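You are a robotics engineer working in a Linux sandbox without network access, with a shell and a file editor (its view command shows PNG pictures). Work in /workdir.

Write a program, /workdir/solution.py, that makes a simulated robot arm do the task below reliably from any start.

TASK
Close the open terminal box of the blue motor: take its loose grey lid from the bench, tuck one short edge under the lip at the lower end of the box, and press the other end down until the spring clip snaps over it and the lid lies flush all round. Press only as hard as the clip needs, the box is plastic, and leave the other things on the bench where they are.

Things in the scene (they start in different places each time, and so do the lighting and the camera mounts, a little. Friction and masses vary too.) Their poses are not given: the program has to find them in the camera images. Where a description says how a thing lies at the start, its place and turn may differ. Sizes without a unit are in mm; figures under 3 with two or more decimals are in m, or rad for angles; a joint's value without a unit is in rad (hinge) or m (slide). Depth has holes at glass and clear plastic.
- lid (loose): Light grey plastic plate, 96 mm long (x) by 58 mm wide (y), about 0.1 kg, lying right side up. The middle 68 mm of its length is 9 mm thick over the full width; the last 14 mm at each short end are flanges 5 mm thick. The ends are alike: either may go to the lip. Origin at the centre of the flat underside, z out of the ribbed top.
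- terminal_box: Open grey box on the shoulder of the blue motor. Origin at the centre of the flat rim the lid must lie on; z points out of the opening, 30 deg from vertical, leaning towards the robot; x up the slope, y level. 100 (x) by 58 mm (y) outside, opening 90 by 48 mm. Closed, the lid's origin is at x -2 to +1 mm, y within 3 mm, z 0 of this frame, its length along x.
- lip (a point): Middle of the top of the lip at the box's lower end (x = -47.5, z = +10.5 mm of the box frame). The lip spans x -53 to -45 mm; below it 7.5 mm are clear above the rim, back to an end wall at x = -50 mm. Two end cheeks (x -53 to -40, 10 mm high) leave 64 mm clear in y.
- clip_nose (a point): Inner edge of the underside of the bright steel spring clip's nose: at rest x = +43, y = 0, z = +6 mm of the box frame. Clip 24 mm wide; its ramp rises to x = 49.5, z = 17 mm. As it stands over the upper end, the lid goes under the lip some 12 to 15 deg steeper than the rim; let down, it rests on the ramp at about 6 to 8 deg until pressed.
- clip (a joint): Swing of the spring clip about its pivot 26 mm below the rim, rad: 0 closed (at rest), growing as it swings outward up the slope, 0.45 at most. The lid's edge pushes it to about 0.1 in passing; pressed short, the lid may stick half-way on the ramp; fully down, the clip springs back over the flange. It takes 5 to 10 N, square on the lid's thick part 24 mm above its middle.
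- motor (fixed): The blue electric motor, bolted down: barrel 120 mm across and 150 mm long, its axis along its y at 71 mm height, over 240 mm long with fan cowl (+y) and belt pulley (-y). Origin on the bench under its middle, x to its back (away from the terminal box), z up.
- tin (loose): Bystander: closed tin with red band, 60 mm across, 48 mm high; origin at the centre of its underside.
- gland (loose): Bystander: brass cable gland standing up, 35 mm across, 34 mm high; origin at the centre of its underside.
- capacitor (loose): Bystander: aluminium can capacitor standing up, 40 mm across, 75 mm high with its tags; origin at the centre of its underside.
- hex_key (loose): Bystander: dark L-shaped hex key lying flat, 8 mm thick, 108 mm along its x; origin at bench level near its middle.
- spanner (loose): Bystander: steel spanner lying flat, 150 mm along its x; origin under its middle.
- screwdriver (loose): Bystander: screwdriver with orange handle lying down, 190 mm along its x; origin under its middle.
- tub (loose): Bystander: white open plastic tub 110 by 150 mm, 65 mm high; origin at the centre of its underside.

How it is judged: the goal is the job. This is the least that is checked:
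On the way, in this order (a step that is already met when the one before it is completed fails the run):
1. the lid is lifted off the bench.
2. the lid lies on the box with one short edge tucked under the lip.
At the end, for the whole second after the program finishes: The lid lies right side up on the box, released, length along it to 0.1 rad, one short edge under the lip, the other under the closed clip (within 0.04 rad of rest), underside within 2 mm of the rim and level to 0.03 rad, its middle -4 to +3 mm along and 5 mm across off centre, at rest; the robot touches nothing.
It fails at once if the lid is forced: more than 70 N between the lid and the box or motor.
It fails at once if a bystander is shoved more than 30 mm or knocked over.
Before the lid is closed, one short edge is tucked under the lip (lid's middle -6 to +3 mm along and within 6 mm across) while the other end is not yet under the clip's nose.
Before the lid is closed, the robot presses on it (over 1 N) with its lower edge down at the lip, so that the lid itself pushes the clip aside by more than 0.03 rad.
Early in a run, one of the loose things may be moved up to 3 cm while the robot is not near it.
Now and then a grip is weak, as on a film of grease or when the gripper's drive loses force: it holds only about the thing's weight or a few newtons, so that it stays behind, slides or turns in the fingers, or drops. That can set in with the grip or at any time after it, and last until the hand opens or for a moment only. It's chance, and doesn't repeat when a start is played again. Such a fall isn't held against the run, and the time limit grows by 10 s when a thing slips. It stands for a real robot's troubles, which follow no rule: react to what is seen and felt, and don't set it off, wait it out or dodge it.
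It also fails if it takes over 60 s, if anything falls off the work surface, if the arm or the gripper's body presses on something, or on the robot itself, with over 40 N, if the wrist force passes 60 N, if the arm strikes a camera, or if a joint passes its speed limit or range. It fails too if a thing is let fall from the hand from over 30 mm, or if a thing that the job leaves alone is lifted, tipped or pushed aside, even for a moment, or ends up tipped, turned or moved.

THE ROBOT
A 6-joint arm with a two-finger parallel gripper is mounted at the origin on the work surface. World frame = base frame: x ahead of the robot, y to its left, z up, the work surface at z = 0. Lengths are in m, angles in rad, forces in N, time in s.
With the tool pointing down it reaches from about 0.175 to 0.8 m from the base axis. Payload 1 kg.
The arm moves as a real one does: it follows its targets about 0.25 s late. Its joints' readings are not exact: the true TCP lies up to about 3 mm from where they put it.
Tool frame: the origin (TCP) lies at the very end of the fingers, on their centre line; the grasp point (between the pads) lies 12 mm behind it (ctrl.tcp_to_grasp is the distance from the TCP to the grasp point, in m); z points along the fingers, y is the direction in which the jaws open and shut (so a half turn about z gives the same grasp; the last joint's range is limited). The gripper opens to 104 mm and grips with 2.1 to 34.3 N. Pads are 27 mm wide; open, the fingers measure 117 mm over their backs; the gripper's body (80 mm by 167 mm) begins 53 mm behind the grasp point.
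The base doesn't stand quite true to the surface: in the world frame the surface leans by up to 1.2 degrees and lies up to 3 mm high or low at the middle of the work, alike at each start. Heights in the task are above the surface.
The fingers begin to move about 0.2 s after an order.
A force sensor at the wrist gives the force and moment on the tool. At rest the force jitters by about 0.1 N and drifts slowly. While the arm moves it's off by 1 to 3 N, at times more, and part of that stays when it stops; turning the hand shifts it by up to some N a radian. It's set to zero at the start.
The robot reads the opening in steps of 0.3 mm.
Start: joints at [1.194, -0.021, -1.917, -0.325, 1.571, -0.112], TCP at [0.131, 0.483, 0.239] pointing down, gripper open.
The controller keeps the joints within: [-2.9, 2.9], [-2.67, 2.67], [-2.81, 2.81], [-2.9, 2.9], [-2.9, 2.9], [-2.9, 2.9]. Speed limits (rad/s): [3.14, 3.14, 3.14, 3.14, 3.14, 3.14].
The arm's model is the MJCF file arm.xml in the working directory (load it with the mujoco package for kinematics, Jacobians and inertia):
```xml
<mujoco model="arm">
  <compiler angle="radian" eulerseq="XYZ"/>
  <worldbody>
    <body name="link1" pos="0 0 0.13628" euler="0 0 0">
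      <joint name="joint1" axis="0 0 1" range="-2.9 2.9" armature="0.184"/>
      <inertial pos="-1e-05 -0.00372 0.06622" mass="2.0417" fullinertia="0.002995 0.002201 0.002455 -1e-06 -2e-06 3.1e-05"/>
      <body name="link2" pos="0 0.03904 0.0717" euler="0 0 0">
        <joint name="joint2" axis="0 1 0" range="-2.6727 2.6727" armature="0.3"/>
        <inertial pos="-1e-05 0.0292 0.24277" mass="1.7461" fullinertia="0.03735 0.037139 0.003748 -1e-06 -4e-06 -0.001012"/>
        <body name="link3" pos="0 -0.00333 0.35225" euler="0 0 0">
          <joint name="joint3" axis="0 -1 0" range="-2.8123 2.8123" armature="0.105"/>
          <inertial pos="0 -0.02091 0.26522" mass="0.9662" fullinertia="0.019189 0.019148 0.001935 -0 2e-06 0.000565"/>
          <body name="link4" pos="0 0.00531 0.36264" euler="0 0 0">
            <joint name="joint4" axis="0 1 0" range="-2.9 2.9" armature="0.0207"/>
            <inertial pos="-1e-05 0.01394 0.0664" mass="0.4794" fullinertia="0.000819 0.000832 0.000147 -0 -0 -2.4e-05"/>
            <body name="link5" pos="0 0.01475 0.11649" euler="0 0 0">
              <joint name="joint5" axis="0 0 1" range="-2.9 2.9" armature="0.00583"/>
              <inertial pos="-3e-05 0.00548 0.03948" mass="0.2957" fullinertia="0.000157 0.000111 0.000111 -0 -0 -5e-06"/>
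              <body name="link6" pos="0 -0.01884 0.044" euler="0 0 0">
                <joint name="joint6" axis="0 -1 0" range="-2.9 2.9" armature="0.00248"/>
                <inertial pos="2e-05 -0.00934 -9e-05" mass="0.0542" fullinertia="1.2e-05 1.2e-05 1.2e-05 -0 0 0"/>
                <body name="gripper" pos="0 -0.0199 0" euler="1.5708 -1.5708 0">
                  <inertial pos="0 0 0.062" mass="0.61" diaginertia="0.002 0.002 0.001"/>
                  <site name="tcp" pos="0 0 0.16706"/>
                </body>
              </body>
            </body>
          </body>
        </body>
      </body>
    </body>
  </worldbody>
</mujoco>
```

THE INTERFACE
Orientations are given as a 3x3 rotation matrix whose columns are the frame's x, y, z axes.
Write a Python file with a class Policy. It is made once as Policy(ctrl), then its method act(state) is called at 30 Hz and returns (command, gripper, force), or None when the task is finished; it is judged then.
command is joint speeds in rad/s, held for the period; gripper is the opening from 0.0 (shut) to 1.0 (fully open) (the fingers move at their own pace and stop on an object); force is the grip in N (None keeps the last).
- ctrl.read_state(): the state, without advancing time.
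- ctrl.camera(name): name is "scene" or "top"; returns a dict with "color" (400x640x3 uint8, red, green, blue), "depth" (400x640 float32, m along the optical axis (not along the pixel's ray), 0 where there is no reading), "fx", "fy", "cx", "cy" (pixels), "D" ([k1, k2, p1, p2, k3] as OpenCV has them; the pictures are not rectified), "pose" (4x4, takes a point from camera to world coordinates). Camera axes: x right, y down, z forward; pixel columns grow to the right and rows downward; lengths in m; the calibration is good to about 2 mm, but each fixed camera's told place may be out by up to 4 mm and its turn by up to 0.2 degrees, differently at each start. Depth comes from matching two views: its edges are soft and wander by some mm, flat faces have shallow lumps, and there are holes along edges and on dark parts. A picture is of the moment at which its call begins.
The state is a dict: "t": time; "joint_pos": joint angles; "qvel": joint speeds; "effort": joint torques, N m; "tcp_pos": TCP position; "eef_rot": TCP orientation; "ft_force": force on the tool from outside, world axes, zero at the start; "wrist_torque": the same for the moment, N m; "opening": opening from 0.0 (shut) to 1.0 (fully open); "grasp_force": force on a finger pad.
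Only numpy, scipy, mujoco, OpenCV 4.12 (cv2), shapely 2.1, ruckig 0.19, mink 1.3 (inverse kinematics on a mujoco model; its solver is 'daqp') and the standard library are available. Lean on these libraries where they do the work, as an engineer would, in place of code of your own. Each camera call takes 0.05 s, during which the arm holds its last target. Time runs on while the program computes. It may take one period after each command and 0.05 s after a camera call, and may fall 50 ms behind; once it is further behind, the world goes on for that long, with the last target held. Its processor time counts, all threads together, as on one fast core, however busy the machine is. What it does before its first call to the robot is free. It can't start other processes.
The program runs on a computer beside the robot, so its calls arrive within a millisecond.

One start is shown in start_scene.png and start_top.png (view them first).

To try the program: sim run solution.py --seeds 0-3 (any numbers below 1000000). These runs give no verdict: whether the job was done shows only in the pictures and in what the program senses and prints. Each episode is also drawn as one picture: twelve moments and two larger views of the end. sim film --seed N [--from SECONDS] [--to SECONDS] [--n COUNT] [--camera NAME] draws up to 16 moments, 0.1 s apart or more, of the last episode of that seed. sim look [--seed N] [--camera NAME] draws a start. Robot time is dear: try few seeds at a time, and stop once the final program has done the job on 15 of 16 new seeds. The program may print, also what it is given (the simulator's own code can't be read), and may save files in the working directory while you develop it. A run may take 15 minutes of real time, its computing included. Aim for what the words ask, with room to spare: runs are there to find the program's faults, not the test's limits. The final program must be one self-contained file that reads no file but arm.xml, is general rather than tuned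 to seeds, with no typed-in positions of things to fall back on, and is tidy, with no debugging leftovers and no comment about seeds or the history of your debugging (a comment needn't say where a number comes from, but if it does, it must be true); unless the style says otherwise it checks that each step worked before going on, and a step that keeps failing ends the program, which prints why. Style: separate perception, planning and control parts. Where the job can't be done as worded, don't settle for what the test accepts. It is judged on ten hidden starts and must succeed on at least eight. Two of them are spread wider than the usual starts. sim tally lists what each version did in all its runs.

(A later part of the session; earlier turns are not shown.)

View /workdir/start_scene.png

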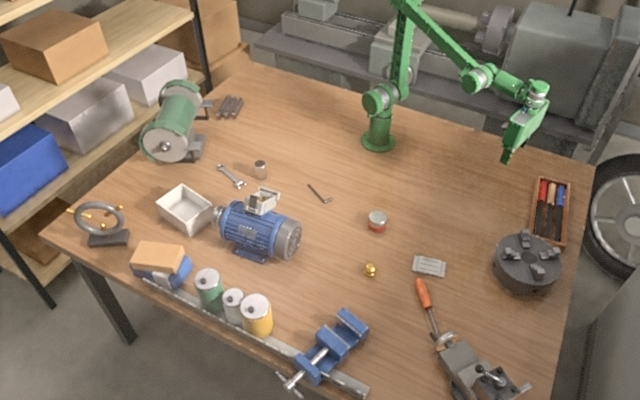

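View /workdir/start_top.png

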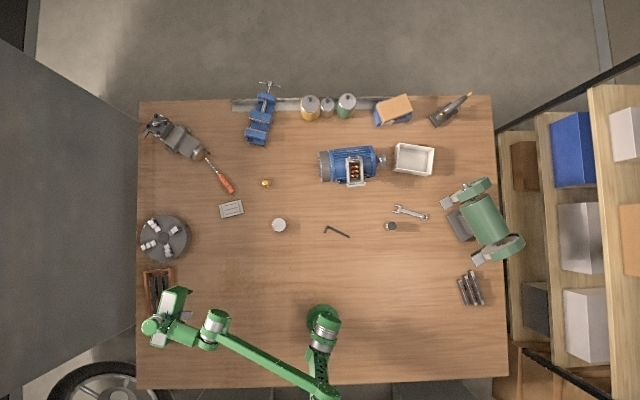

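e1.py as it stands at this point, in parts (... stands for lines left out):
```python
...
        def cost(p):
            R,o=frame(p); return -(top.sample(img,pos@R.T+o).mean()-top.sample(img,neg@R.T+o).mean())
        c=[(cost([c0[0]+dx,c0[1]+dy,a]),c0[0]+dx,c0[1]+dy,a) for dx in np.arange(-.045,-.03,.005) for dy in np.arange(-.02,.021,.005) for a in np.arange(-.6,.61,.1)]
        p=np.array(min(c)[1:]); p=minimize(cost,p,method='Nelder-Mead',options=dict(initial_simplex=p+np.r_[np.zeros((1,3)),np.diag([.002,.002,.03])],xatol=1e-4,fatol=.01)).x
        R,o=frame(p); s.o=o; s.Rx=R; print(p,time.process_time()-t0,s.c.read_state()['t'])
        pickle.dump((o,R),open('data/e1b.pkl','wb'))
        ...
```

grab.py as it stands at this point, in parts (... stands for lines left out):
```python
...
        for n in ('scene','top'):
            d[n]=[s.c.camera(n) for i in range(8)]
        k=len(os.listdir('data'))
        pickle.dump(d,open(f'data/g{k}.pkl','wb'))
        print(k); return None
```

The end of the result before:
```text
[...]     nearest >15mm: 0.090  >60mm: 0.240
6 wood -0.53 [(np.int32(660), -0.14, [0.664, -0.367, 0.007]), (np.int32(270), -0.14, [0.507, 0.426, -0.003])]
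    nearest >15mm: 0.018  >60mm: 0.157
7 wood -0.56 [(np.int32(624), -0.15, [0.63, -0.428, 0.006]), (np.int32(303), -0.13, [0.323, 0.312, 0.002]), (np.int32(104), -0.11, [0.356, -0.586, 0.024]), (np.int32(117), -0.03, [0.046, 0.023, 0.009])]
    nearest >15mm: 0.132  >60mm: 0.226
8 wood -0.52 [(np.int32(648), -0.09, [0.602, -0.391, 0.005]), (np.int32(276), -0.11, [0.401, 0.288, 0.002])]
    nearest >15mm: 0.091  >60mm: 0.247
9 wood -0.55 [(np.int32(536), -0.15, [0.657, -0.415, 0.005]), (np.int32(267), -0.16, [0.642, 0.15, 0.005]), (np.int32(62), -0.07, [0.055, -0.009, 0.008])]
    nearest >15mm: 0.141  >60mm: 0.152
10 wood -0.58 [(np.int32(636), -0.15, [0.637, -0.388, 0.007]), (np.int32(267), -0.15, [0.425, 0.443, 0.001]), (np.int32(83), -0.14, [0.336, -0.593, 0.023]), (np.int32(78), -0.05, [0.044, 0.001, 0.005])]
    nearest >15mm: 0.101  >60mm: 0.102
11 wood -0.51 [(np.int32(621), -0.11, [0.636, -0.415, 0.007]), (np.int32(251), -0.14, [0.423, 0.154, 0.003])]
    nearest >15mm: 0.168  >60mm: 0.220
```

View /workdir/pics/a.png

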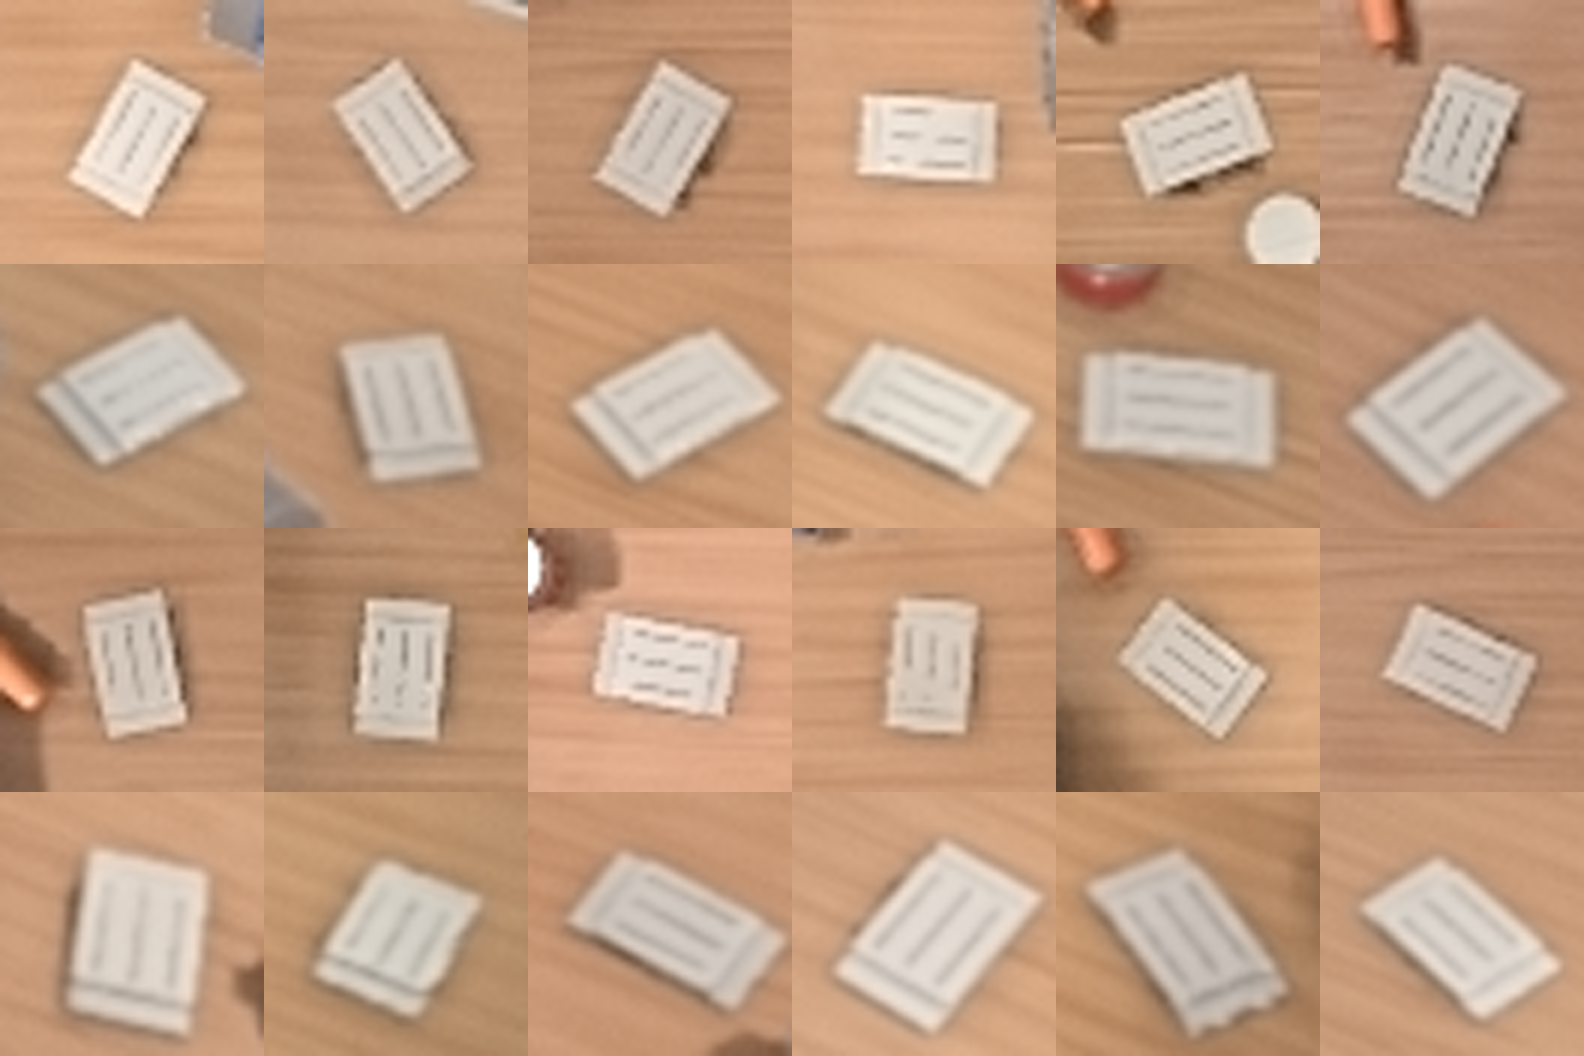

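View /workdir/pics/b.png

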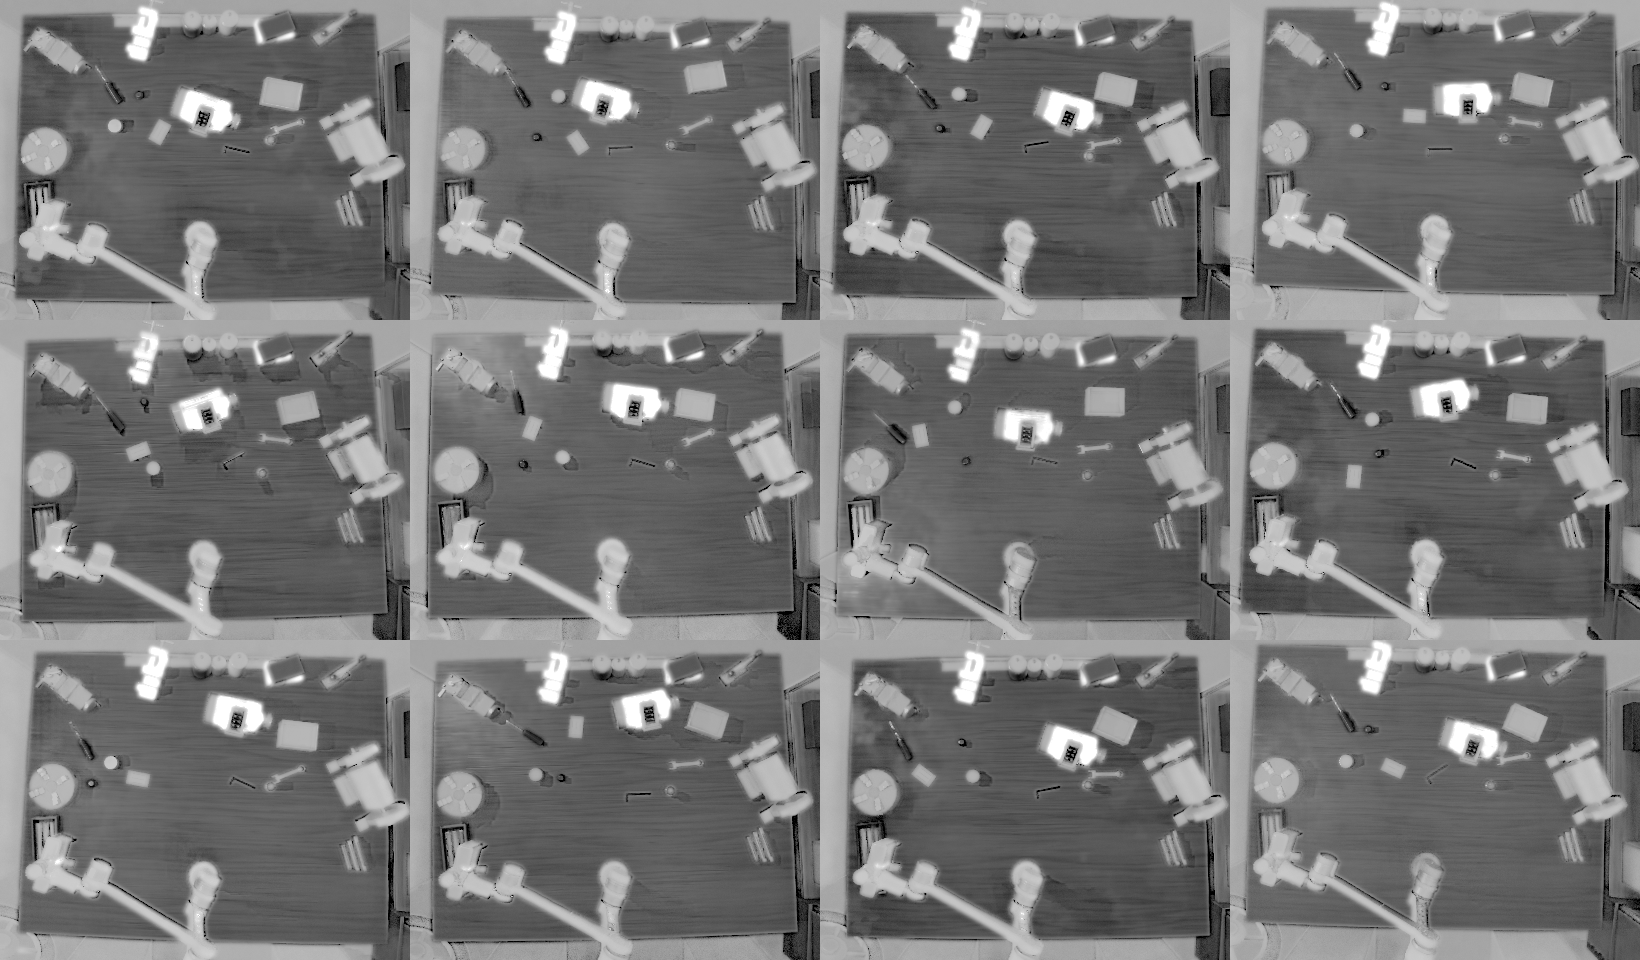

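```bash
cd /workdir; cat > solution.py <<'E'
"""Close the motor's terminal box: tuck the lid under the lip, press it past the clip.

The cameras find things to within a centimetre; the fingers then feel for the box, which
fixes its place to a fraction of a millimetre and corrects the cameras for the lid.

All work is done in the bench frame (the world frame levelled to the work surface). A tool
pose is (x, y, z, yaw, tilt): the tool points straight down at tilt 0, and a positive tilt
turns it about the jaw axis so that the fingers point forward, along the yaw direction.
"""
from collections import deque
from dataclasses import dataclass, replace

import cv2
import mink
import mujoco
import numpy as np
import ruckig
from scipy.ndimage import map_coordinates
from scipy.optimize import minimize
from scipy.spatial.transform import Rotation

MM = 1e-3
DT = 1 / 30
UP = np.array([0.0, 0.0, 1.0])

# The parts, in m and rad; places on the box are in the box frame.
LID_LENGTH, LID_WIDTH, LID_THICK, FLANGE_THICK = 96 * MM, 58 * MM, 9 * MM, 5 * MM
BOX_SLOPE = np.radians(30)
BOX_WIDTH = 58 * MM
END_WALL_X, LIP_FRONT_X, LIP_MIDDLE_X, LIP_TOP_Z = -50 * MM, -45 * MM, -49 * MM, 10.5 * MM
MOTOR_TOP = 0.131

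# The hand.
MAX_OPENING, PAD_WIDTH, FINGER_THICK = 104 * MM, 27 * MM, 6.5 * MM
BODY_HALF, BODY_START = np.array([40 * MM, 83.5 * MM]), 65 * MM
REACH = (0.2, 0.8)


class StepFailed(Exception):
    """A step did not work; the job may be tried again from a fresh look."""


class GiveUp(Exception):
    """The job cannot be finished."""


def wrap(angle, period=2 * np.pi):
    return (angle + period / 2) % period - period / 2


@dataclass(frozen=True)
class Frame:
    """A frame whose x axis heads along `yaw` and climbs at `slope`; its y axis is level."""
    origin: np.ndarray
    yaw: float
    slope: float = 0.0

    @property
    def axes(self):
        return Rotation.from_euler("ZY", [self.yaw, -self.slope]).as_matrix()

    def at(self, local):
        return self.origin + np.asarray(local) @ self.axes.T

    def local(self, points):
        return (points - self.origin) @ self.axes

    def shifted(self, x=0.0, y=0.0, z=0.0):
        return replace(self, origin=self.at([x, y, z]))

    def pose(self, x=0.0, y=0.0, z=0.0, tilt=0.0):
        """The tool pose at a local point, pointing along -z and then tilted by `tilt`."""
        return np.r_[self.at([x, y, z]), self.yaw, self.slope + tilt]


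# ======================================================================== perception

def patch(x0, x1, y0, y1, z=0.0):
    """Sample points 2 mm apart on a rectangle or line given in mm."""
    x, y = np.meshgrid(np.linspace(x0, x1, int((x1 - x0) / 2) + 1),
                       np.linspace(y0, y1, int((y1 - y0) / 2) + 1))
    return np.c_[x.ravel(), y.ravel(), np.full(x.size, z)] * MM


class Camera:
    """A fixed camera, with its latest picture."""

    def __init__(self, ctrl, name):
        self.ctrl, self.name = ctrl, name
        shot = ctrl.camera(name)
        self.matrix = np.array([[shot["fx"], 0, shot["cx"]], [0, shot["fy"], shot["cy"]], [0, 0, 1]])
        self.distortion = np.asarray(shot["D"], float)
        self.axes, self.eye = shot["pose"][:3, :3], shot["pose"][:3, 3]
        self.depth_scale = 1.0
        rows, cols = shot["depth"].shape
        x, y = cv2.initInverseRectificationMap(self.matrix, self.distortion, None, np.eye(3),
                                               (cols, rows), cv2.CV_32FC1)
        self.rays = np.dstack([x, y, np.ones_like(x)])
        self.store([shot, ctrl.camera(name)])

    def snap(self):
        self.store([self.ctrl.camera(self.name) for _ in range(2)])

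    def store(self, shots):
        self.color = np.mean([s["color"] for s in shots], axis=0, dtype=np.float32) + 4
        depths = np.array([s["depth"] for s in shots])
        self.depth = cv2.medianBlur(np.where(depths.min(0) > 0, depths.mean(0), 0), 5)

    def points(self):
        """A point for each pixel, NaN where there is no depth."""
        depth = np.where(self.depth > 0, self.depth * np.float32(self.depth_scale), np.nan)
        return cv2.transform(self.rays * depth[..., None], np.c_[self.axes, self.eye])

    def whiteness(self):
        return self.color.min(axis=2)

    def blueness(self):
        """Log of blue over red: well below zero on wood, near it on grey, whatever the shade."""
        return np.log(self.color[..., 2] / self.color[..., 0])

    def project(self, points):
        local = (points - self.eye) @ self.axes
        xy = local[..., :2] / local[..., 2:]
        r2 = (xy ** 2).sum(-1, keepdims=True)
        k1, k2, _, _, k3 = self.distortion
        xy = xy * (1 + r2 * (k1 + r2 * (k2 + r2 * k3)))
        return xy * self.matrix.diagonal()[:2] + self.matrix[:2, 2]

    def sample(self, image, points):
        uv = self.project(points)
        return map_coordinates(image, [uv[..., 1], uv[..., 0]], order=1, mode="nearest")

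    def bench_plane(self):
        """Unit normal and middle of the work surface within the arm's reach."""
        points = self.points()[::3, ::3].reshape(-1, 3).astype(float)
        near = (abs(points[:, 2]) < 0.035) & (points[:, 0] > 0) & within_reach(points)
        points = points[near]
        design = np.c_[points[:, :2], np.ones(len(points))]
        inliers = np.ones(len(points), bool)
        for band in (12 * MM, 6 * MM, 4 * MM, 4 * MM):
            fit = np.linalg.lstsq(design[inliers], points[inliers, 2], rcond=None)[0]
            inliers = abs(points[:, 2] - design @ fit) < band
        normal = np.r_[-fit[:2], 1]
        return normal / np.linalg.norm(normal), points[inliers].mean(0)

    def correct(self, seen, true):
        """Shift the camera so that what it saw at `seen` lies on the ray to `true`."""
        on_ray = self.eye + (seen - self.eye) * (true[2] - self.eye[2]) / (seen[2] - self.eye[2])
        self.eye = self.eye + true - on_ray


def within_reach(points):
    radius = np.hypot(points[..., 0], points[..., 1])
    return (radius > REACH[0]) & (radius < REACH[1])


def fit_outline(camera, image, bright, dark, frame_at, guesses):
    """The (x, y, yaw) at which a pattern of bright and dark points best matches an image."""
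    pattern = np.vstack([bright, dark])
    weights = np.r_[np.full(len(bright), -1 / len(bright)), np.full(len(dark), 1 / len(dark))]

    def cost(p):
        return camera.sample(image, frame_at(p).at(pattern)) @ weights

    start = np.array(min(guesses, key=cost))
    simplex = start + np.vstack([np.zeros(3), np.diag([2 * MM, 2 * MM, 0.04])])
    return minimize(cost, start, method="Nelder-Mead",
                    options=dict(initial_simplex=simplex, xatol=3e-4, fatol=np.inf)).x


def lid_edges(margin):
    """The lid's four edges as lines of points, `margin` mm outside its outline."""
    x, y = LID_LENGTH / 2 / MM + margin, LID_WIDTH / 2 / MM + margin
    return [patch(-42, 42, y, y), patch(-42, 42, -y, -y), patch(x, x, -23, 23), patch(-x, -x, -23, 23)]


class Perception:
    def __init__(self, ctrl):
        self.top, self.side = Camera(ctrl, "top"), Camera(ctrl, "scene")
        self.level_cameras()
        self.points = self.top.points()
        on_bench = (abs(self.points[..., 2]) < 6 * MM) & within_reach(self.points)
        self.wood = np.median(self.top.blueness()[on_bench])
        self.box_seen = self.find_box()
        self.ceiling = self.box_seen.origin[2] + 0.05       # only the robot is higher
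        self.open_box_whiteness = self.top.whiteness()
        self.points[self.robot_pixels(self.points)] = np.nan

    def level_cameras(self):
        """Define the bench frame, and put the cameras and their depth scales into it."""
        cameras = (self.top, self.side)
        normals, middles = zip(*(camera.bench_plane() for camera in cameras))
        self.bench_axes = Rotation.align_vectors([np.mean(normals, 0)], [UP])[0].as_matrix()
        middle = np.mean(middles, 0) * [1, 1, 0]
        self.bench_origin = UP * (middle @ self.bench_axes[:, 2])
        for camera, seen in zip(cameras, middles):
            camera.axes = self.bench_axes.T @ camera.axes
            camera.eye = (camera.eye - self.bench_origin) @ self.bench_axes
            seen_height = (seen - self.bench_origin) @ self.bench_axes[:, 2]
            camera.depth_scale = camera.eye[2] / (camera.eye[2] - seen_height)

    def find_box(self):
        """The box frame: its raised end shows in depth beside the blue barrel, its rim in colour."""
        points, height = self.points, self.points[..., 2]
        blue = (self.top.blueness() > 0.25) & (abs(height - MOTOR_TOP) < 0.03) & within_reach(points)
        blue = cv2.morphologyEx(blue.astype(np.uint8), cv2.MORPH_CLOSE, np.ones((9, 9)))
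        count, labels, stats, _ = cv2.connectedComponentsWithStats(blue)
        if count < 2:
            raise GiveUp("the blue motor is not in sight")
        barrel = np.nanmedian(points[labels == 1 + stats[1:, cv2.CC_STAT_AREA].argmax()], axis=0)
        near = points[np.linalg.norm(points - barrel, axis=2) < 0.12]
        summit = np.median(near[np.argsort(near[:, 2])[-40:]], axis=0)
        if summit[2] < MOTOR_TOP + 0.02:
            raise GiveUp("there is no terminal box on the motor")

        def frame_at(p):        # the summit is the middle of the rim's upper end, blurred
            return Frame(np.r_[p[:2], summit[2]], p[2], BOX_SLOPE).shifted(x=-45 * MM)

        rim = np.vstack([patch(-38, 46, 26.5, 26.5), patch(-38, 46, -26.5, -26.5),
                         patch(-49, -49, -32, 32, 10.5), patch(47.5, 47.5, -14, 14)])
        beside = np.vstack([patch(-34, 46, 35, 35), patch(-34, 46, -35, -35), patch(-10, 36, 18, 18),
                            patch(-10, 36, -18, -18), patch(-58, -58, -32, 32, 5), patch(34, 34, -10, 10)])
        heading = np.arctan2(summit[1], summit[0])
        steps = np.arange(-10, 11, 5) * MM
        guesses = [(summit[0] + dx, summit[1] + dy, heading + turn)
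                   for dx in steps for dy in steps for turn in np.arange(-1.1, 1.11, 0.1)]
        image = self.top.whiteness()
        box = frame_at(fit_outline(self.top, image, rim, beside, frame_at, guesses))
        if self.top.sample(image, box.at(rim)).mean() < 1.3 * self.top.sample(image, box.at(beside)).mean():
            raise GiveUp("the rim of the terminal box cannot be made out")
        return box

    def calibrate(self, box):
        """Correct the top camera by where the box turned out to be."""
        self.top.correct(self.box_seen.origin, box.origin)

    def robot_pixels(self, points):
        high = (points[..., 2] > self.ceiling).astype(np.uint8)
        return cv2.dilate(high, np.ones((9, 9))) > 0

    def look(self):
        """Take a fresh picture; where the robot hides the bench, the old heights are kept."""
        self.top.snap()
        points = self.top.points()
        self.hidden = self.robot_pixels(points)
        self.points = np.where(self.hidden[..., None], self.points, points)

    def obstacles(self, lid=None):
        """Points on the things that stand on the bench; with a lid, also the flat ones near it."""
        points = self.points[(self.points[..., 2] > 20 * MM) & (self.points[..., 2] < self.ceiling)]
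        if lid is not None:
            around = patch(-60, 60, -60, 60)
            around = around[(abs(around[:, 0]) > LID_LENGTH / 2 + 7 * MM)
                            | (abs(around[:, 1]) > LID_WIDTH / 2 + 7 * MM)]
            around = lid.at(around)
            tint = self.top.sample(self.top.blueness(), around)
            points = np.vstack([points, around[abs(tint - np.median(tint)) > 0.25] + 8 * MM * UP])
        return points.astype(float)

    def lid_on_bench(self):
        """The frame of the lid if it is seen lying on the bench, else None."""
        cell = 4 * MM
        x, y = np.meshgrid(np.arange(0, REACH[1] + 0.06, cell), np.arange(-REACH[1], REACH[1], cell),
                           indexing="ij")
        plane = np.dstack([x, y, np.full_like(x, 7 * MM)])
        tint = self.top.blueness()
        grey = np.where(tint < 0.15, np.clip(tint, self.wood, -0.1), self.wood) - self.wood
        low = (abs(np.nan_to_num(self.points[..., 2])) < 30 * MM) & ~self.hidden
        uv = self.top.project(plane).astype(np.float32)
        inner, outer = (cv2.remap(image.astype(np.float32), uv, None, cv2.INTER_LINEAR)
                        for image in (grey * low, np.where(low, grey, grey / 2)))

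        window = np.dstack(np.meshgrid(*[np.arange(-17, 18) * cell] * 2, [0.0], indexing="ij"))
        yaws = np.arange(0, np.pi, np.pi / 12)
        scores = []
        for yaw in yaws:
            local = abs(Frame(np.zeros(3), yaw).local(window))
            beyond = np.maximum(local[..., 0] - LID_LENGTH / 2, local[..., 1] - LID_WIDTH / 2)
            inside, ring = beyond < -2 * MM, (beyond > 2 * MM) & (beyond < 12 * MM)
            scores.append(cv2.filter2D(inner, -1, inside / inside.sum())
                          - cv2.filter2D(outer, -1, ring / ring.sum()))
        scores = np.array(scores) * within_reach(plane)

        inside, outside = lid_edges(-4), lid_edges(4)
        for _ in range(3):
            k, i, j = np.unravel_index(scores.argmax(), scores.shape)
            scores[:, max(i - 12, 0):i + 13, max(j - 12, 0):j + 13] = 0
            fit = fit_outline(self.top, grey, np.vstack(inside), np.vstack(outside),
                              lambda p: Frame(np.r_[p[:2], 7 * MM], p[2]), [(x[i, j], y[i, j], yaws[k])])
            face = Frame(np.r_[fit[:2], 7 * MM], fit[2])
            contrast = sorted(np.median(self.top.sample(grey, face.at(a)) - self.top.sample(grey, face.at(b)))
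                              for a, b in zip(inside, outside))
            body = face.at(patch(-42, 42, -23, 23))
            fill = np.percentile(self.top.sample(grey * low, body), 10)
            if contrast[1] > 0.08 and fill > 0.22:
                return face.shifted(z=-7 * MM)
        return None

    def shows_ribs(self, lid):
        shade = self.top.sample(self.top.color[..., 1], lid.at(patch(-24, 24, -20, 20, 9)))
        return shade.std() > 0.015 * shade.mean()

    def lid_on_box(self, box):
        """The lid's (x, y, turn) in the box frame if it covers the opening, else None."""
        image = self.top.whiteness()
        opening = box.at(patch(-20, 30, -16, 16, 5))
        before, now = (self.top.sample(i, opening) for i in (self.open_box_whiteness, image))
        if np.mean(now > 2 * np.median(before)) < 0.6:
            return None

        def frame_at(p):
            return replace(box.shifted(p[0], p[1], 10 * MM), yaw=box.yaw + p[2])

        guesses = [(x, y, turn) for x in np.arange(-30, 31, 6) * MM for y in np.arange(-16, 17, 4) * MM
                   for turn in (-0.3, -0.15, 0, 0.15, 0.3)]
        image = np.minimum(image, np.median(now))
        return fit_outline(self.top, image, np.vstack(lid_edges(-4)), np.vstack(lid_edges(4)),
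                           frame_at, guesses)


# ========================================================================== planning

TIP_CLEARANCE = 1 * MM          # between the fingertips and the bench when gripping
TUCK_ANGLE = np.radians(14)     # lid against rim while it slides under the lip
REST_ANGLE = np.radians(8.5)    # just short of resting on the clip's ramp
LANDING_X = -33 * MM            # where the lid's lower edge is set on the rim
PRESS_X = 20 * MM               # keeps the fingertips on the thick part, clear of the clip


@dataclass(frozen=True)
class Grasp:
    """A grip across the lid's width; `lid` has its x axis towards the end that goes to the clip."""
    lid: Frame
    shift: float
    tilt: float
    opening: float

    @property
    def height(self):
        return TIP_CLEARANCE + PAD_WIDTH / 2 * abs(np.sin(self.tilt))

    def pose(self, lid, above=0.0):
        """The tool pose with the lid at the given frame, raised along the lid's normal."""
        return lid.pose(self.shift, 0, self.height + above, self.tilt)


def hand_clearance(grasp, obstacles):
    """Least sideways gap between the obstacles and the hand, all the way down to the grasp."""
    pose = grasp.pose(grasp.lid)
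    tool = Frame(pose[:3], pose[3], pose[4])
    fingers = np.array([PAD_WIDTH / 2, grasp.opening / 2 + FINGER_THICK])
    gap = np.inf
    local = tool.local(obstacles)
    for half, start in ((fingers, -5 * MM), (BODY_HALF, BODY_START - 8 * MM)):
        beside = local[local[:, 2] > start]
        if len(beside):
            gap = min(gap, (abs(beside[:, :2]) - half).max(axis=1).min())
    return gap


def plan_grasp(lid, obstacles):
    """The plainest grasp that leaves the hand room."""
    obstacles = obstacles[np.linalg.norm(obstacles[:, :2] - lid.origin[:2], axis=1) < 0.2]
    heading = np.arctan2(lid.origin[1], lid.origin[0])
    lid = replace(lid, yaw=heading + wrap(lid.yaw - heading, np.pi))
    options = [Grasp(lid, shift * MM, np.radians(tilt), LID_WIDTH + 2 * play * MM)
               for tilt in (0, -12, 12, -24) for shift in (0, -10, 10) for play in (10, 6)]

    def merit(grasp):
        awkward = 0.1 * abs(grasp.shift) + 0.01 * abs(grasp.tilt) - 0.1 * grasp.opening
        return min(hand_clearance(grasp, obstacles), 8 * MM) - awkward

    best = max(options, key=merit)
    if hand_clearance(best, obstacles) < -5 * MM:
        raise StepFailed("the lid lies too close to something for the hand to get at it")
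    return best


def plan_route(start, goal, obstacles):
    """Waypoints that rise, cross and descend, no higher than the things on the way require."""
    span = goal[:2] - start[:2]
    along = np.clip((obstacles[:, :2] - start[:2]) @ span / max(span @ span, 1e-9), 0, 1)
    aside = np.linalg.norm(obstacles[:, :2] - start[:2] - along[:, None] * span, axis=1)
    height = 0.04 + max(obstacles[aside < 0.075, 2].max(initial=0.02),
                        obstacles[aside < 0.12, 2].max(initial=0.0) - BODY_START)
    rise, descent = start.copy(), goal.copy()
    rise[2], descent[2] = max(start[2], height), max(goal[2], height)
    return [rise, descent, goal]


def plan_lookout(place, height, swing=0.0):
    """A pose drawn back from a place, so that the arm does not hide it from the top camera."""
    heading = np.arctan2(place[1], place[0]) + swing
    radius = max(np.hypot(place[0], place[1]) - 0.17, REACH[0] + 0.03)
    return np.array([radius * np.cos(heading), radius * np.sin(heading), height, heading, 0.0])


def lid_on_edge(box, x, z, angle):
    """The lid's frame with its lower edge at (x, z) of the box, `angle` steeper than the rim."""
    return Frame(box.at([x, 0, z]), box.yaw, box.slope + angle).shifted(x=LID_LENGTH / 2)


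def swing_about(pose, pivot, angle):
    """A tool pose turned by `angle` of tilt about a line through `pivot`."""
    offset = Frame(pivot, pose[3]).local(pose[:3])
    return np.r_[Frame(pivot, pose[3], angle).at(offset), pose[3], pose[4] + angle]


# =========================================================================== control

class Arm:
    """Tool motions as generators, which yield one joint speed command per period."""

    MAX_JOINT_SPEED = 2.2
    BUMP_FORCE = 15.0

    def __init__(self):
        self.model = mujoco.MjModel.from_xml_path("arm.xml")
        self.ik = mink.Configuration(self.model)
        self.task = mink.FrameTask("tcp", "site", position_cost=1.0, orientation_cost=0.3, lm_damping=1e-3)
        self.limits = [mink.ConfigurationLimit(self.model, min_distance_from_limits=0.05)]
        self.track, self.forces = deque(maxlen=4), deque(maxlen=12)
        self.gap, self.grip, self.holding = MAX_OPENING, 10.0, False

    def start(self, state, bench_origin, bench_axes):
        self.bench_origin, self.bench_axes = bench_origin, bench_axes
        self.sense(state)
        self.q = state["joint_pos"].copy()
        self.ik.update(self.q)
        x_axis = state["eef_rot"][:, 0] @ bench_axes
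        self.goal = np.r_[self.position, np.arctan2(x_axis[1], x_axis[0]), np.arcsin(x_axis[2])]

    def sense(self, state):
        self.state = state
        self.position = (state["tcp_pos"] - self.bench_origin) @ self.bench_axes
        self.force = state["ft_force"] @ self.bench_axes
        self.opening = state["opening"] * MAX_OPENING
        self.track.append(self.position)
        self.forces.append(self.force)

    def speed(self):
        return np.linalg.norm(self.track[-1] - self.track[0]) / (DT * (self.track.maxlen - 1))

    def resting_force(self):
        return np.mean(list(self.forces)[-5:], axis=0)

    def force_step(self):
        """The change of force within the last moment; the sensor's wandering offset drops out."""
        return self.force - np.median(list(self.forces)[:6], axis=0)

    def step(self, goal):
        """One period towards a tool pose."""
        self.goal = np.array(goal, float)
        axes = self.bench_axes @ Frame(goal[:3], goal[3], goal[4]).axes * [1, -1, -1]
        self.task.set_target(mink.SE3.from_rotation_and_translation(
            mink.SO3.from_matrix(axes), self.bench_origin + self.bench_axes @ goal[:3]))
        for _ in range(2):
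            self.ik.integrate_inplace(mink.solve_ik(self.ik, [self.task], 1.0, "daqp", 1e-8,
                                                    limits=self.limits), 1.0)
        speeds = (self.ik.q - self.q) / DT
        speeds /= max(1.0, abs(speeds).max() / self.MAX_JOINT_SPEED)
        self.q = self.q + speeds * DT
        yield speeds
        if self.holding and self.opening < LID_WIDTH - 5 * MM:
            self.holding = False
            raise StepFailed("the lid slipped out of the fingers")

    def place(self, position):
        yield from self.step(np.r_[position, self.goal[3:]])

    def wait(self, seconds):
        for _ in range(round(seconds / DT)):
            yield from self.step(self.goal)

    def move(self, *waypoints, speed=0.4, blend=0.02, bump=BUMP_FORCE):
        """Go through the waypoints, cutting corners by `blend`; stop and back off at a bump."""
        generator, out = ruckig.Ruckig(5, DT), ruckig.OutputParameter(5)
        motion = ruckig.InputParameter(5)
        motion.current_position = self.goal.tolist()
        motion.max_velocity = [speed] * 3 + [1.6] * 2
        motion.max_acceleration = [1.0] * 3 + [4.0] * 2
        motion.max_jerk = [8.0] * 3 + [30.0] * 2
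        motion.synchronization = ruckig.Synchronization.Phase
        for index, waypoint in enumerate(waypoints, 1):
            motion.target_position = waypoint.tolist()
            result = ruckig.Result.Working
            while result == ruckig.Result.Working:
                if index < len(waypoints) and np.linalg.norm(waypoint[:3] - self.goal[:3]) < blend:
                    break
                result = generator.update(motion, out)
                out.pass_to_input(motion)
                yield from self.step(np.array(out.new_position))
                push, travel = self.force_step(), self.goal[:3] - self.position
                if np.linalg.norm(push) > bump and push @ travel < 0:
                    yield from self.place(self.position + 3 * MM * push / np.linalg.norm(push))
                    raise StepFailed("the hand bumped into something")

    def settle(self, trim=False):
        """Wait for the arm to catch up; `trim`, in free air, also takes out its standing error."""
        yield from self.wait(0.2)
        for _ in range(30):
            if self.speed() < (2 if trim else 6) * MM:
                break
            yield from self.step(self.goal)
        if trim:
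            self.q = self.state["joint_pos"].copy()

    def touch(self, direction, reach, speed=10 * MM, force=2.0, back=1 * MM):
        """Feel along a direction; return the TCP position at contact, or None if there is none."""
        start, end = self.goal[:3], self.goal[:3] + reach * direction
        for tick in range(1, round((reach / speed + 0.35) / DT)):
            yield from self.place(start + direction * min(tick * DT * speed, reach))
            if -self.force_step() @ direction > force:
                contact = self.position
                overrun = (self.goal[:3] - contact) @ direction
                rest = self.goal[:3] - (overrun + back) * direction
                # The arm trails its target, so a brief pull past the resting place unloads it sooner.
                yield from self.place(rest - overrun * direction)
                yield from self.wait(2 * DT)
                yield from self.place(rest)
                return contact
        yield from self.place(end)
        return None

    def fingers(self, gap, grip=None):
        """Move the fingers and wait until they arrive or stop on something."""
        self.gap, self.grip = gap, grip or self.grip
        yield from self.wait(0.3)
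        for _ in range(30):
            before = self.opening
            yield from self.wait(2 * DT)
            if abs(self.opening - before) < 0.4 * MM:
                break

    def press(self, box, floor, limit):
        """Push down the box's normal until the TCP bears on `floor` or the force reaches `limit`.

        Sideways the hand gives way, so that the lid is not dragged. Returns the height
        reached and the greatest force.
        """
        offset, peak = self.resting_force(), 0.0
        for _ in range(round(6 / DT)):
            force = (self.force - offset) @ box.axes
            height, peak = box.local(self.position)[2], max(peak, force[2])
            if force[2] > limit or (height < floor + 0.6 * MM and force[2] > 5) or height < floor - 3 * MM:
                break
            far = box.local(self.goal[:3])[2] > floor and force[2] < 0.7 * limit
            give = force[:2] * [0.6 * MM, 1.2 * MM] if force[2] > 1.5 else np.zeros(2)
            yield from self.place(self.goal[:3] + box.axes @ np.r_[give, -(7 if far else 2.5) * MM] * DT)
        return height, peak


# ============================================================================== task

class Policy:
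    ATTEMPTS = 4
    GRIP_FORCE = 30.0
    PRESS_LIMIT = 16.0

    def __init__(self, ctrl):
        self.ctrl, self.arm = ctrl, Arm()
        self.job = None

    def act(self, state):
        if self.job is None:
            self.job = self.run()
        else:
            self.arm.sense(state)
        try:
            speeds = next(self.job)
        except StopIteration:
            return None
        except (GiveUp, StepFailed) as reason:
            self.say(f"giving up: {reason}")
            return None
        return speeds, self.arm.gap / MAX_OPENING, self.arm.grip

    def say(self, text):
        print(f"{self.ctrl.read_state()['t']:5.1f} s  {text}")

    def run(self):
        self.eyes = Perception(self.ctrl)
        self.arm.start(self.ctrl.read_state(), self.eyes.bench_origin, self.eyes.bench_axes)
        self.travel_height = self.eyes.ceiling + 0.03
        self.box, self.grasp, self.disturbed = self.eyes.box_seen, None, False
        self.eyes.look()
        lid = self.eyes.lid_on_bench()
        self.lid_place = self.box.origin if lid is None else lid.origin

        yield from self.retry(self.feel_box, 2)
        yield from self.retry(self.close_box, self.ATTEMPTS)
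        self.say("the box is closed")

    def retry(self, step, attempts):
        for _ in range(attempts):
            try:
                yield from step()
                return
            except StepFailed as failure:
                reason = failure
                self.say(f"failed: {failure}")
        yield from self.withdraw()
        raise GiveUp(f"{attempts} tries failed, the last because {reason}")

    def withdraw(self):
        """If the hand is at the box, draw it straight back from it."""
        x, y, z = self.box.local(self.arm.goal[:3])
        if abs(x) < 0.08 and abs(y) < 0.05 and -0.02 < z < 0.07:
            yield from self.arm.move(np.r_[self.box.at([x, y, 0.07]), self.arm.goal[3:]], speed=0.2)

    def travel(self, goal, *onward):
        yield from self.arm.move(*plan_route(self.arm.goal, goal, self.eyes.obstacles()), *onward)

    def feel_box(self):
        """Touch the lip's top and front and pinch the walls: the box's height, x and y in turn."""
        arm, box = self.arm, self.eyes.box_seen
        along, _, normal = box.axes.T
        yield from self.withdraw()
        arm.gap = 20 * MM
        hover = box.pose(LIP_MIDDLE_X, 0, LIP_TOP_Z + 14 * MM)
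        yield from self.travel(box.pose(LIP_MIDDLE_X, 0, 0.11), hover)
        yield from arm.settle(trim=True)
        top = yield from arm.touch(-normal, 30 * MM)
        if top is None:
            raise StepFailed("the top of the lip was not felt")
        # A wrong height means that the box lies elsewhere on the camera's ray.
        ray = box.origin - self.eyes.top.eye
        box = replace(box, origin=box.origin + ray * (box.local(top)[2] - LIP_TOP_Z) / (ray @ normal))

        x = LIP_FRONT_X + PAD_WIDTH / 2 + 14 * MM
        yield from arm.move(box.pose(x, 0, LIP_TOP_Z + 5 * MM), box.pose(x, 0, 4 * MM), speed=0.1, blend=2 * MM)
        yield from arm.settle()
        front = yield from arm.touch(-along, 28 * MM, speed=13 * MM)
        if front is None:
            raise StepFailed("the front of the lip was not felt")
        box = box.shifted(x=box.local(front)[0] - PAD_WIDTH / 2 - LIP_FRONT_X)

        x = LIP_FRONT_X + PAD_WIDTH / 2 + 16 * MM
        yield from arm.move(box.pose(x, 0, 5 * MM), speed=0.1)
        yield from arm.fingers(BOX_WIDTH + 30 * MM)
        yield from arm.move(box.pose(x, 0, -5 * MM), speed=0.03, bump=5.0)
        yield from arm.settle()
        yield from arm.fingers(BOX_WIDTH - 10 * MM, grip=10.0)
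        width, box = arm.opening, box.shifted(y=box.local(arm.position)[1])
        yield from arm.place(box.at([x, 0, -5 * MM]))
        yield from arm.fingers(BOX_WIDTH + 20 * MM)
        if abs(width - BOX_WIDTH) > 2 * MM:
            raise StepFailed(f"the box pinched as {width / MM:.1f} mm wide")
        self.say(f"box felt {np.round(self.box.local(box.origin) / MM, 1)} mm from where it was seen")
        self.box = box
        self.eyes.calibrate(box)

    def close_box(self):
        """One try at the job, from wherever the lid now is."""
        if self.arm.holding:
            yield from self.set_down()
        lid, on_box = yield from self.find_lid()
        self.disturbed = True
        if lid is not None:
            yield from self.pick(lid)
            yield from self.tuck()
        elif abs(on_box[1]) > 4 * MM or abs(on_box[2]) > 0.1 or self.misplaced:
            yield from self.take_off(on_box)
            raise StepFailed("the lid lay askew on the box")
        yield from self.press_home()
        yield from self.inspect()

    def find_lid(self):
        """Returns the lid's frame on the bench or its place on the box, the other being None."""
        self.arm.gap = max(self.arm.gap, LID_WIDTH + 20 * MM)
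        yield from self.withdraw()
        for swing in (0.0, 0.7, -0.7):
            yield from self.travel(plan_lookout(self.lid_place, self.travel_height, swing))
            yield from self.arm.wait(0.2)
            self.eyes.look()
            lid = self.eyes.lid_on_bench()
            if lid is not None:
                if self.disturbed and not self.eyes.shows_ribs(lid):
                    raise GiveUp("the lid has fallen upside down")
                self.lid_place = lid.origin
                return lid, None
            on_box = self.eyes.lid_on_box(self.box)
            if on_box is not None:
                return None, on_box
        raise GiveUp("the lid is neither flat on the bench within reach nor on the box")

    def pick(self, lid):
        arm = self.arm
        grasp = plan_grasp(lid, self.eyes.obstacles(lid))
        arm.gap = grasp.opening
        hover = grasp.pose(grasp.lid, above=10 * MM)
        tool = Frame(hover[:3], hover[3], hover[4])
        yield from self.travel(tool.pose(z=0.05))
        yield from arm.move(hover, speed=0.1, bump=6.0)
        yield from arm.settle(trim=True)
        bench = yield from arm.touch(-UP, 22 * MM, back=TIP_CLEARANCE)
        if bench is None:
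            raise StepFailed("the bench was not felt beside the lid")
        yield from arm.wait(0.1)
        yield from arm.fingers(LID_WIDTH - 15 * MM, self.GRIP_FORCE)
        if abs(arm.opening - LID_WIDTH) > 3 * MM:
            width = arm.opening
            yield from arm.fingers(grasp.opening)
            raise StepFailed(f"the fingers closed to {width / MM:.0f} mm, not on the lid's width")
        self.say(f"lid gripped, bench at {bench[2] / MM:.1f} mm, {grasp}")
        self.grasp, self.pick_pose, arm.holding, self.misplaced = grasp, arm.goal, True, False

    def tuck(self):
        """Carry the lid over, slide its lower edge under the lip, lay it on the clip, let go."""
        arm, box, grasp = self.arm, self.box, self.grasp
        along, _, normal = box.axes.T
        before = Frame(box.origin * [1, 1, 0], box.yaw).shifted(x=-0.14)
        route = plan_route(arm.goal, grasp.pose(before), self.eyes.obstacles())[:2]
        raised = grasp.pose(before, above=box.origin[2] + 0.03)
        try:
            yield from arm.move(*route, np.r_[raised[:2], max(raised[2], route[1][2]), raised[3:]],
                                grasp.pose(lid_on_edge(box, LANDING_X, 45 * MM, TUCK_ANGLE)), blend=0.03)
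        finally:
            self.lid_place = arm.position
        yield from arm.move(grasp.pose(lid_on_edge(box, LANDING_X, 6 * MM, TUCK_ANGLE)), speed=0.06, bump=4.0)
        yield from arm.settle(trim=True)

        landed = grasp.pose(lid_on_edge(box, LANDING_X, 0, TUCK_ANGLE))[:3]
        rim = yield from arm.touch(-normal, 10 * MM, speed=7 * MM, force=1.5, back=0.4 * MM)
        if rim is None or abs((rim - landed) @ normal) > 3 * MM:
            raise StepFailed("the lid has shifted in the fingers")
        yield from arm.wait(0.3)

        slide = LANDING_X - END_WALL_X - FLANGE_THICK * np.sin(TUCK_ANGLE)
        wall = yield from arm.touch(-along, slide + 8 * MM, force=2.0, back=0.5 * MM)
        short = -8 * MM if wall is None else slide + (wall - landed) @ along
        self.say(f"rim met {(rim - landed) @ normal / MM:+.1f} mm, end wall {short / MM:+.1f} mm from plan")
        yield from arm.wait(0.3)
        if short > 3.5 * MM and (yield from arm.touch(normal, 4 * MM, speed=6 * MM, force=1.5)) is None:
            yield from arm.move(np.r_[arm.goal[:3] + 10 * MM * along, arm.goal[3:]], speed=0.05)
            raise StepFailed("the lid stopped short of the lip")

        tucked, pivot = arm.goal, box.at([END_WALL_X, 0, 0])
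        for angle in np.linspace(0, REST_ANGLE - TUCK_ANGLE, 24):
            yield from arm.step(swing_about(tucked, pivot, angle))
            if arm.force_step() @ normal > 3.0:
                break
        yield from arm.settle()
        arm.holding = False
        yield from arm.fingers(LID_WIDTH + 20 * MM)

    def press_home(self):
        """Press with the fingertips on the lid's upper half until it lies on the rim."""
        arm, box = self.arm, self.box
        lever = PRESS_X + PAD_WIDTH / 2 - END_WALL_X
        highest = LID_THICK + lever * np.tan(np.radians(9))        # of a lid that rests on the ramp
        hover = box.pose(PRESS_X, 0, highest + 7 * MM)
        if box.local(arm.goal[:3])[2] < highest:
            yield from arm.move(box.pose(0, 0, highest + 7 * MM), speed=0.15)
        else:
            yield from self.travel(box.pose(PRESS_X, 0, 0.08))
        arm.gap = 12 * MM
        yield from arm.move(hover, speed=0.1)
        yield from arm.fingers(12 * MM, grip=10.0)
        yield from arm.settle(trim=True)
        contact = yield from arm.touch(-box.axes[:, 2], highest + 9 * MM - LID_THICK, force=1.5, back=0.5 * MM)
        if contact is None:
            raise StepFailed("the lid was not felt on the box")
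        self.misplaced = True
        first = box.local(contact)[2]
        if first > highest:
            raise StepFailed(f"the lid lies {first / MM:.1f} mm high, not on the clip's ramp")
        yield from arm.wait(0.3)
        height, peak = yield from arm.press(box, LID_THICK, self.PRESS_LIMIT)
        yield from arm.move(box.pose(PRESS_X, 0, LID_THICK + 8 * MM), speed=0.1)
        self.say(f"pressed from {first / MM:.1f} to {height / MM:.1f} mm above the rim with up to {peak:.1f} N")
        if abs(height - LID_THICK) > 1 * MM:
            raise StepFailed("the lid did not go down to the rim")
        self.misplaced = False

    def inspect(self):
        """Stand back and see that the lid lies square on the box."""
        yield from self.arm.move(self.box.pose(0, 0, 0.06), self.box.pose(-0.07, 0, 0.11))
        yield from self.arm.settle()
        self.eyes.look()
        on_box = self.eyes.lid_on_box(self.box)
        if on_box is None:
            raise StepFailed("the lid is not seen on the box")
        self.say(f"lid seen {on_box[0] / MM:+.1f} along, {on_box[1] / MM:+.1f} mm across the box, turned {on_box[2]:+.2f} rad")
        if abs(on_box[1]) > 5 * MM or abs(on_box[2]) > 0.1:
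            raise StepFailed("the lid does not lie square on the box")

    def take_off(self, on_box):
        """Take a lid that lies badly on the box back into the hand."""
        arm, box = self.arm, self.box
        x, y, turn = on_box
        lid = replace(box.shifted(x, y), yaw=box.yaw + turn)
        arm.gap = MAX_OPENING
        yield from self.travel(lid.pose(z=0.08, tilt=REST_ANGLE))
        yield from arm.move(lid.pose(z=5 * MM, tilt=REST_ANGLE), speed=0.06, bump=5.0)
        yield from arm.settle()
        yield from arm.fingers(LID_WIDTH - 15 * MM, self.GRIP_FORCE)
        if abs(arm.opening - LID_WIDTH) > 3 * MM:
            raise StepFailed("the lid could not be gripped on the box")
        arm.holding = True
        yield from arm.move(lid.pose(8 * MM, 0, 8 * MM, REST_ANGLE), speed=0.04, bump=8.0)

    def set_down(self):
        """Lay the lid back where it was picked up, so that it can be gripped afresh."""
        arm = self.arm
        yield from self.withdraw()
        yield from self.travel(self.pick_pose + [0, 0, 0.05, 0, 0])
        self.lid_place = self.pick_pose[:3]
        yield from arm.touch(-UP, 0.05, speed=35 * MM, force=3.0)
        arm.holding = False
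        if arm.goal[2] > self.pick_pose[2] + 8 * MM:    # it hangs askew: let the bench turn it flat
            yield from arm.fingers(arm.gap, grip=3.0)
            yield from arm.touch(-UP, arm.goal[2] - self.pick_pose[2] - 3 * MM, speed=30 * MM, force=8.0)
        yield from arm.fingers(self.grasp.opening)
E
cat > off.py <<'E'
import time,sys,numpy as np,pickle
from solution import *
class C:
    def __init__(s,d): s.d=d; s.i=0
    def camera(s,n): s.i+=1; return s.d[n][s.i%8]
for k in range(12):
    d=pickle.load(open(f'data/g{k}.pkl','rb')); t=time.process_time(); e=Perception(C(d)); t1=time.process_time(); e.look(); lid=e.lid_on_bench(); t2=time.process_time()
    g=plan_grasp(lid,e.obstacles(lid)); t3=time.process_time()
    sh=e.top.sample(e.top.color[..., 1], lid.at(patch(-24, 24, -20, 20, 9)))
    print(k,e.box_seen.origin.round(4),round(e.box_seen.yaw,3),lid.origin.round(3),round(lid.yaw,2),'t %.2f %.2f %.2f'%(t1-t,t2-t1,t3-t2),g.shift,g.tilt,g.opening,'clr %.3f'%hand_clearance(g,e.obstacles(lid)),'rib %.3f'%(sh.std()/sh.mean()),e.lid_on_box(e.box_seen), d['state']['joint_pos'].round(4))
E
python off.py
```

```text
0 [ 0.4744 -0.0055  0.159 ] -0.347 [0.441 0.171 0.   ] 2.64 t 0.35 0.19 0.01 0.0 0.0 0.078 clr 0.027 rib 0.043 None [ 1.1963 -0.0206 -1.9165 -0.3201  1.5724 -0.1118]
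1 [0.5219 0.0519 0.1564] -0.3 [0.396 0.157 0.   ] 0.61 t 0.32 0.17 0.01 0.0 0.0 0.078 clr 0.020 rib 0.041 None [ 1.1963 -0.0206 -1.9166 -0.3201  1.5724 -0.1118]
2 [ 0.482  -0.1792  0.161 ] -0.3 [0.46  0.164 0.   ] 2.64 t 0.29 0.17 0.01 0.0 0.0 0.078 clr 0.078 rib 0.039 None [ 1.1963 -0.0206 -1.9166 -0.3201  1.5724 -0.1118]
3 [ 0.5053 -0.1177  0.1554] 0.053 [0.485 0.095 0.   ] 1.55 t 0.31 0.16 0.01 0.0 0.0 0.078 clr 0.033 rib 0.051 None [ 1.1963 -0.0206 -1.9166 -0.3201  1.5724 -0.1118]
4 [ 0.5607 -0.0216  0.1587] 0.311 [0.446 0.28  0.   ] 1.91 t 0.29 0.15 0.01 0.0 0.0 0.078 clr 0.021 rib 0.052 None [ 1.1963 -0.0206 -1.9166 -0.3201  1.5724 -0.1118]
5 [ 0.5814 -0.0891  0.1537] -0.153 [ 0.534  0.335 -0.   ] 2.77 t 0.29 0.16 0.01 0.0 0.0 0.078 clr 0.029 rib 0.065 None [ 1.1963 -0.0206 -1.9166 -0.3201  1.5724 -0.1118]
6 [ 0.4966 -0.0264  0.1603] -0.084 [0.506 0.425 0.   ] 0.22 t 0.28 0.17 0.01 0.0 0.0 0.078 clr 0.014 rib 0.056 None [ 1.1963 -0.0206 -1.9166 -0.3201  1.5724 -0.1118]
7 [ 0.607  -0.0676  0.1546] 0.199 [0.323 0.311 0.   ] -0.06 t 0.26 0.16 0.01 0.0 0.0 0.078 clr 0.084 rib 0.061 None [ 1.1963 -0.0206 -1.9166 -0.3201  1.5724 -0.1118]
8 [ 0.6249 -0.112   0.1586] -0.195 [0.4   0.287 0.   ] 1.41 t 0.25 0.15 0.01 0.0 0.0 0.078 clr 0.060 rib 0.059 None [ 1.1963 -0.0206 -1.9166 -0.3201  1.5724 -0.1118]
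9 [ 0.6538 -0.152   0.154 ] 0.162 [0.645 0.15  0.   ] -0.12 t 0.26 0.12 0.01 0.0 0.0 0.078 clr 0.061 rib 0.041 None [ 1.1963 -0.0206 -1.9165 -0.3201  1.5724 -0.1118]
10 [ 0.4932 -0.1738  0.1521] -0.332 [0.425 0.442 0.   ] 0.93 t 0.25 0.16 0.01 0.0 0.0 0.078 clr 0.011 rib 0.060 None [ 1.1963 -0.0206 -1.9166 -0.3201  1.5724 -0.1118]
11 [ 0.4995 -0.1628  0.1562] -0.252 [0.424 0.153 0.   ] 1.17 t 0.23 0.12 0.01 0.0 0.0 0.078 clr 0.089 rib 0.053 None [ 1.1963 -0.0206 -1.9166 -0.3201  1.5724 -0.1118]
```

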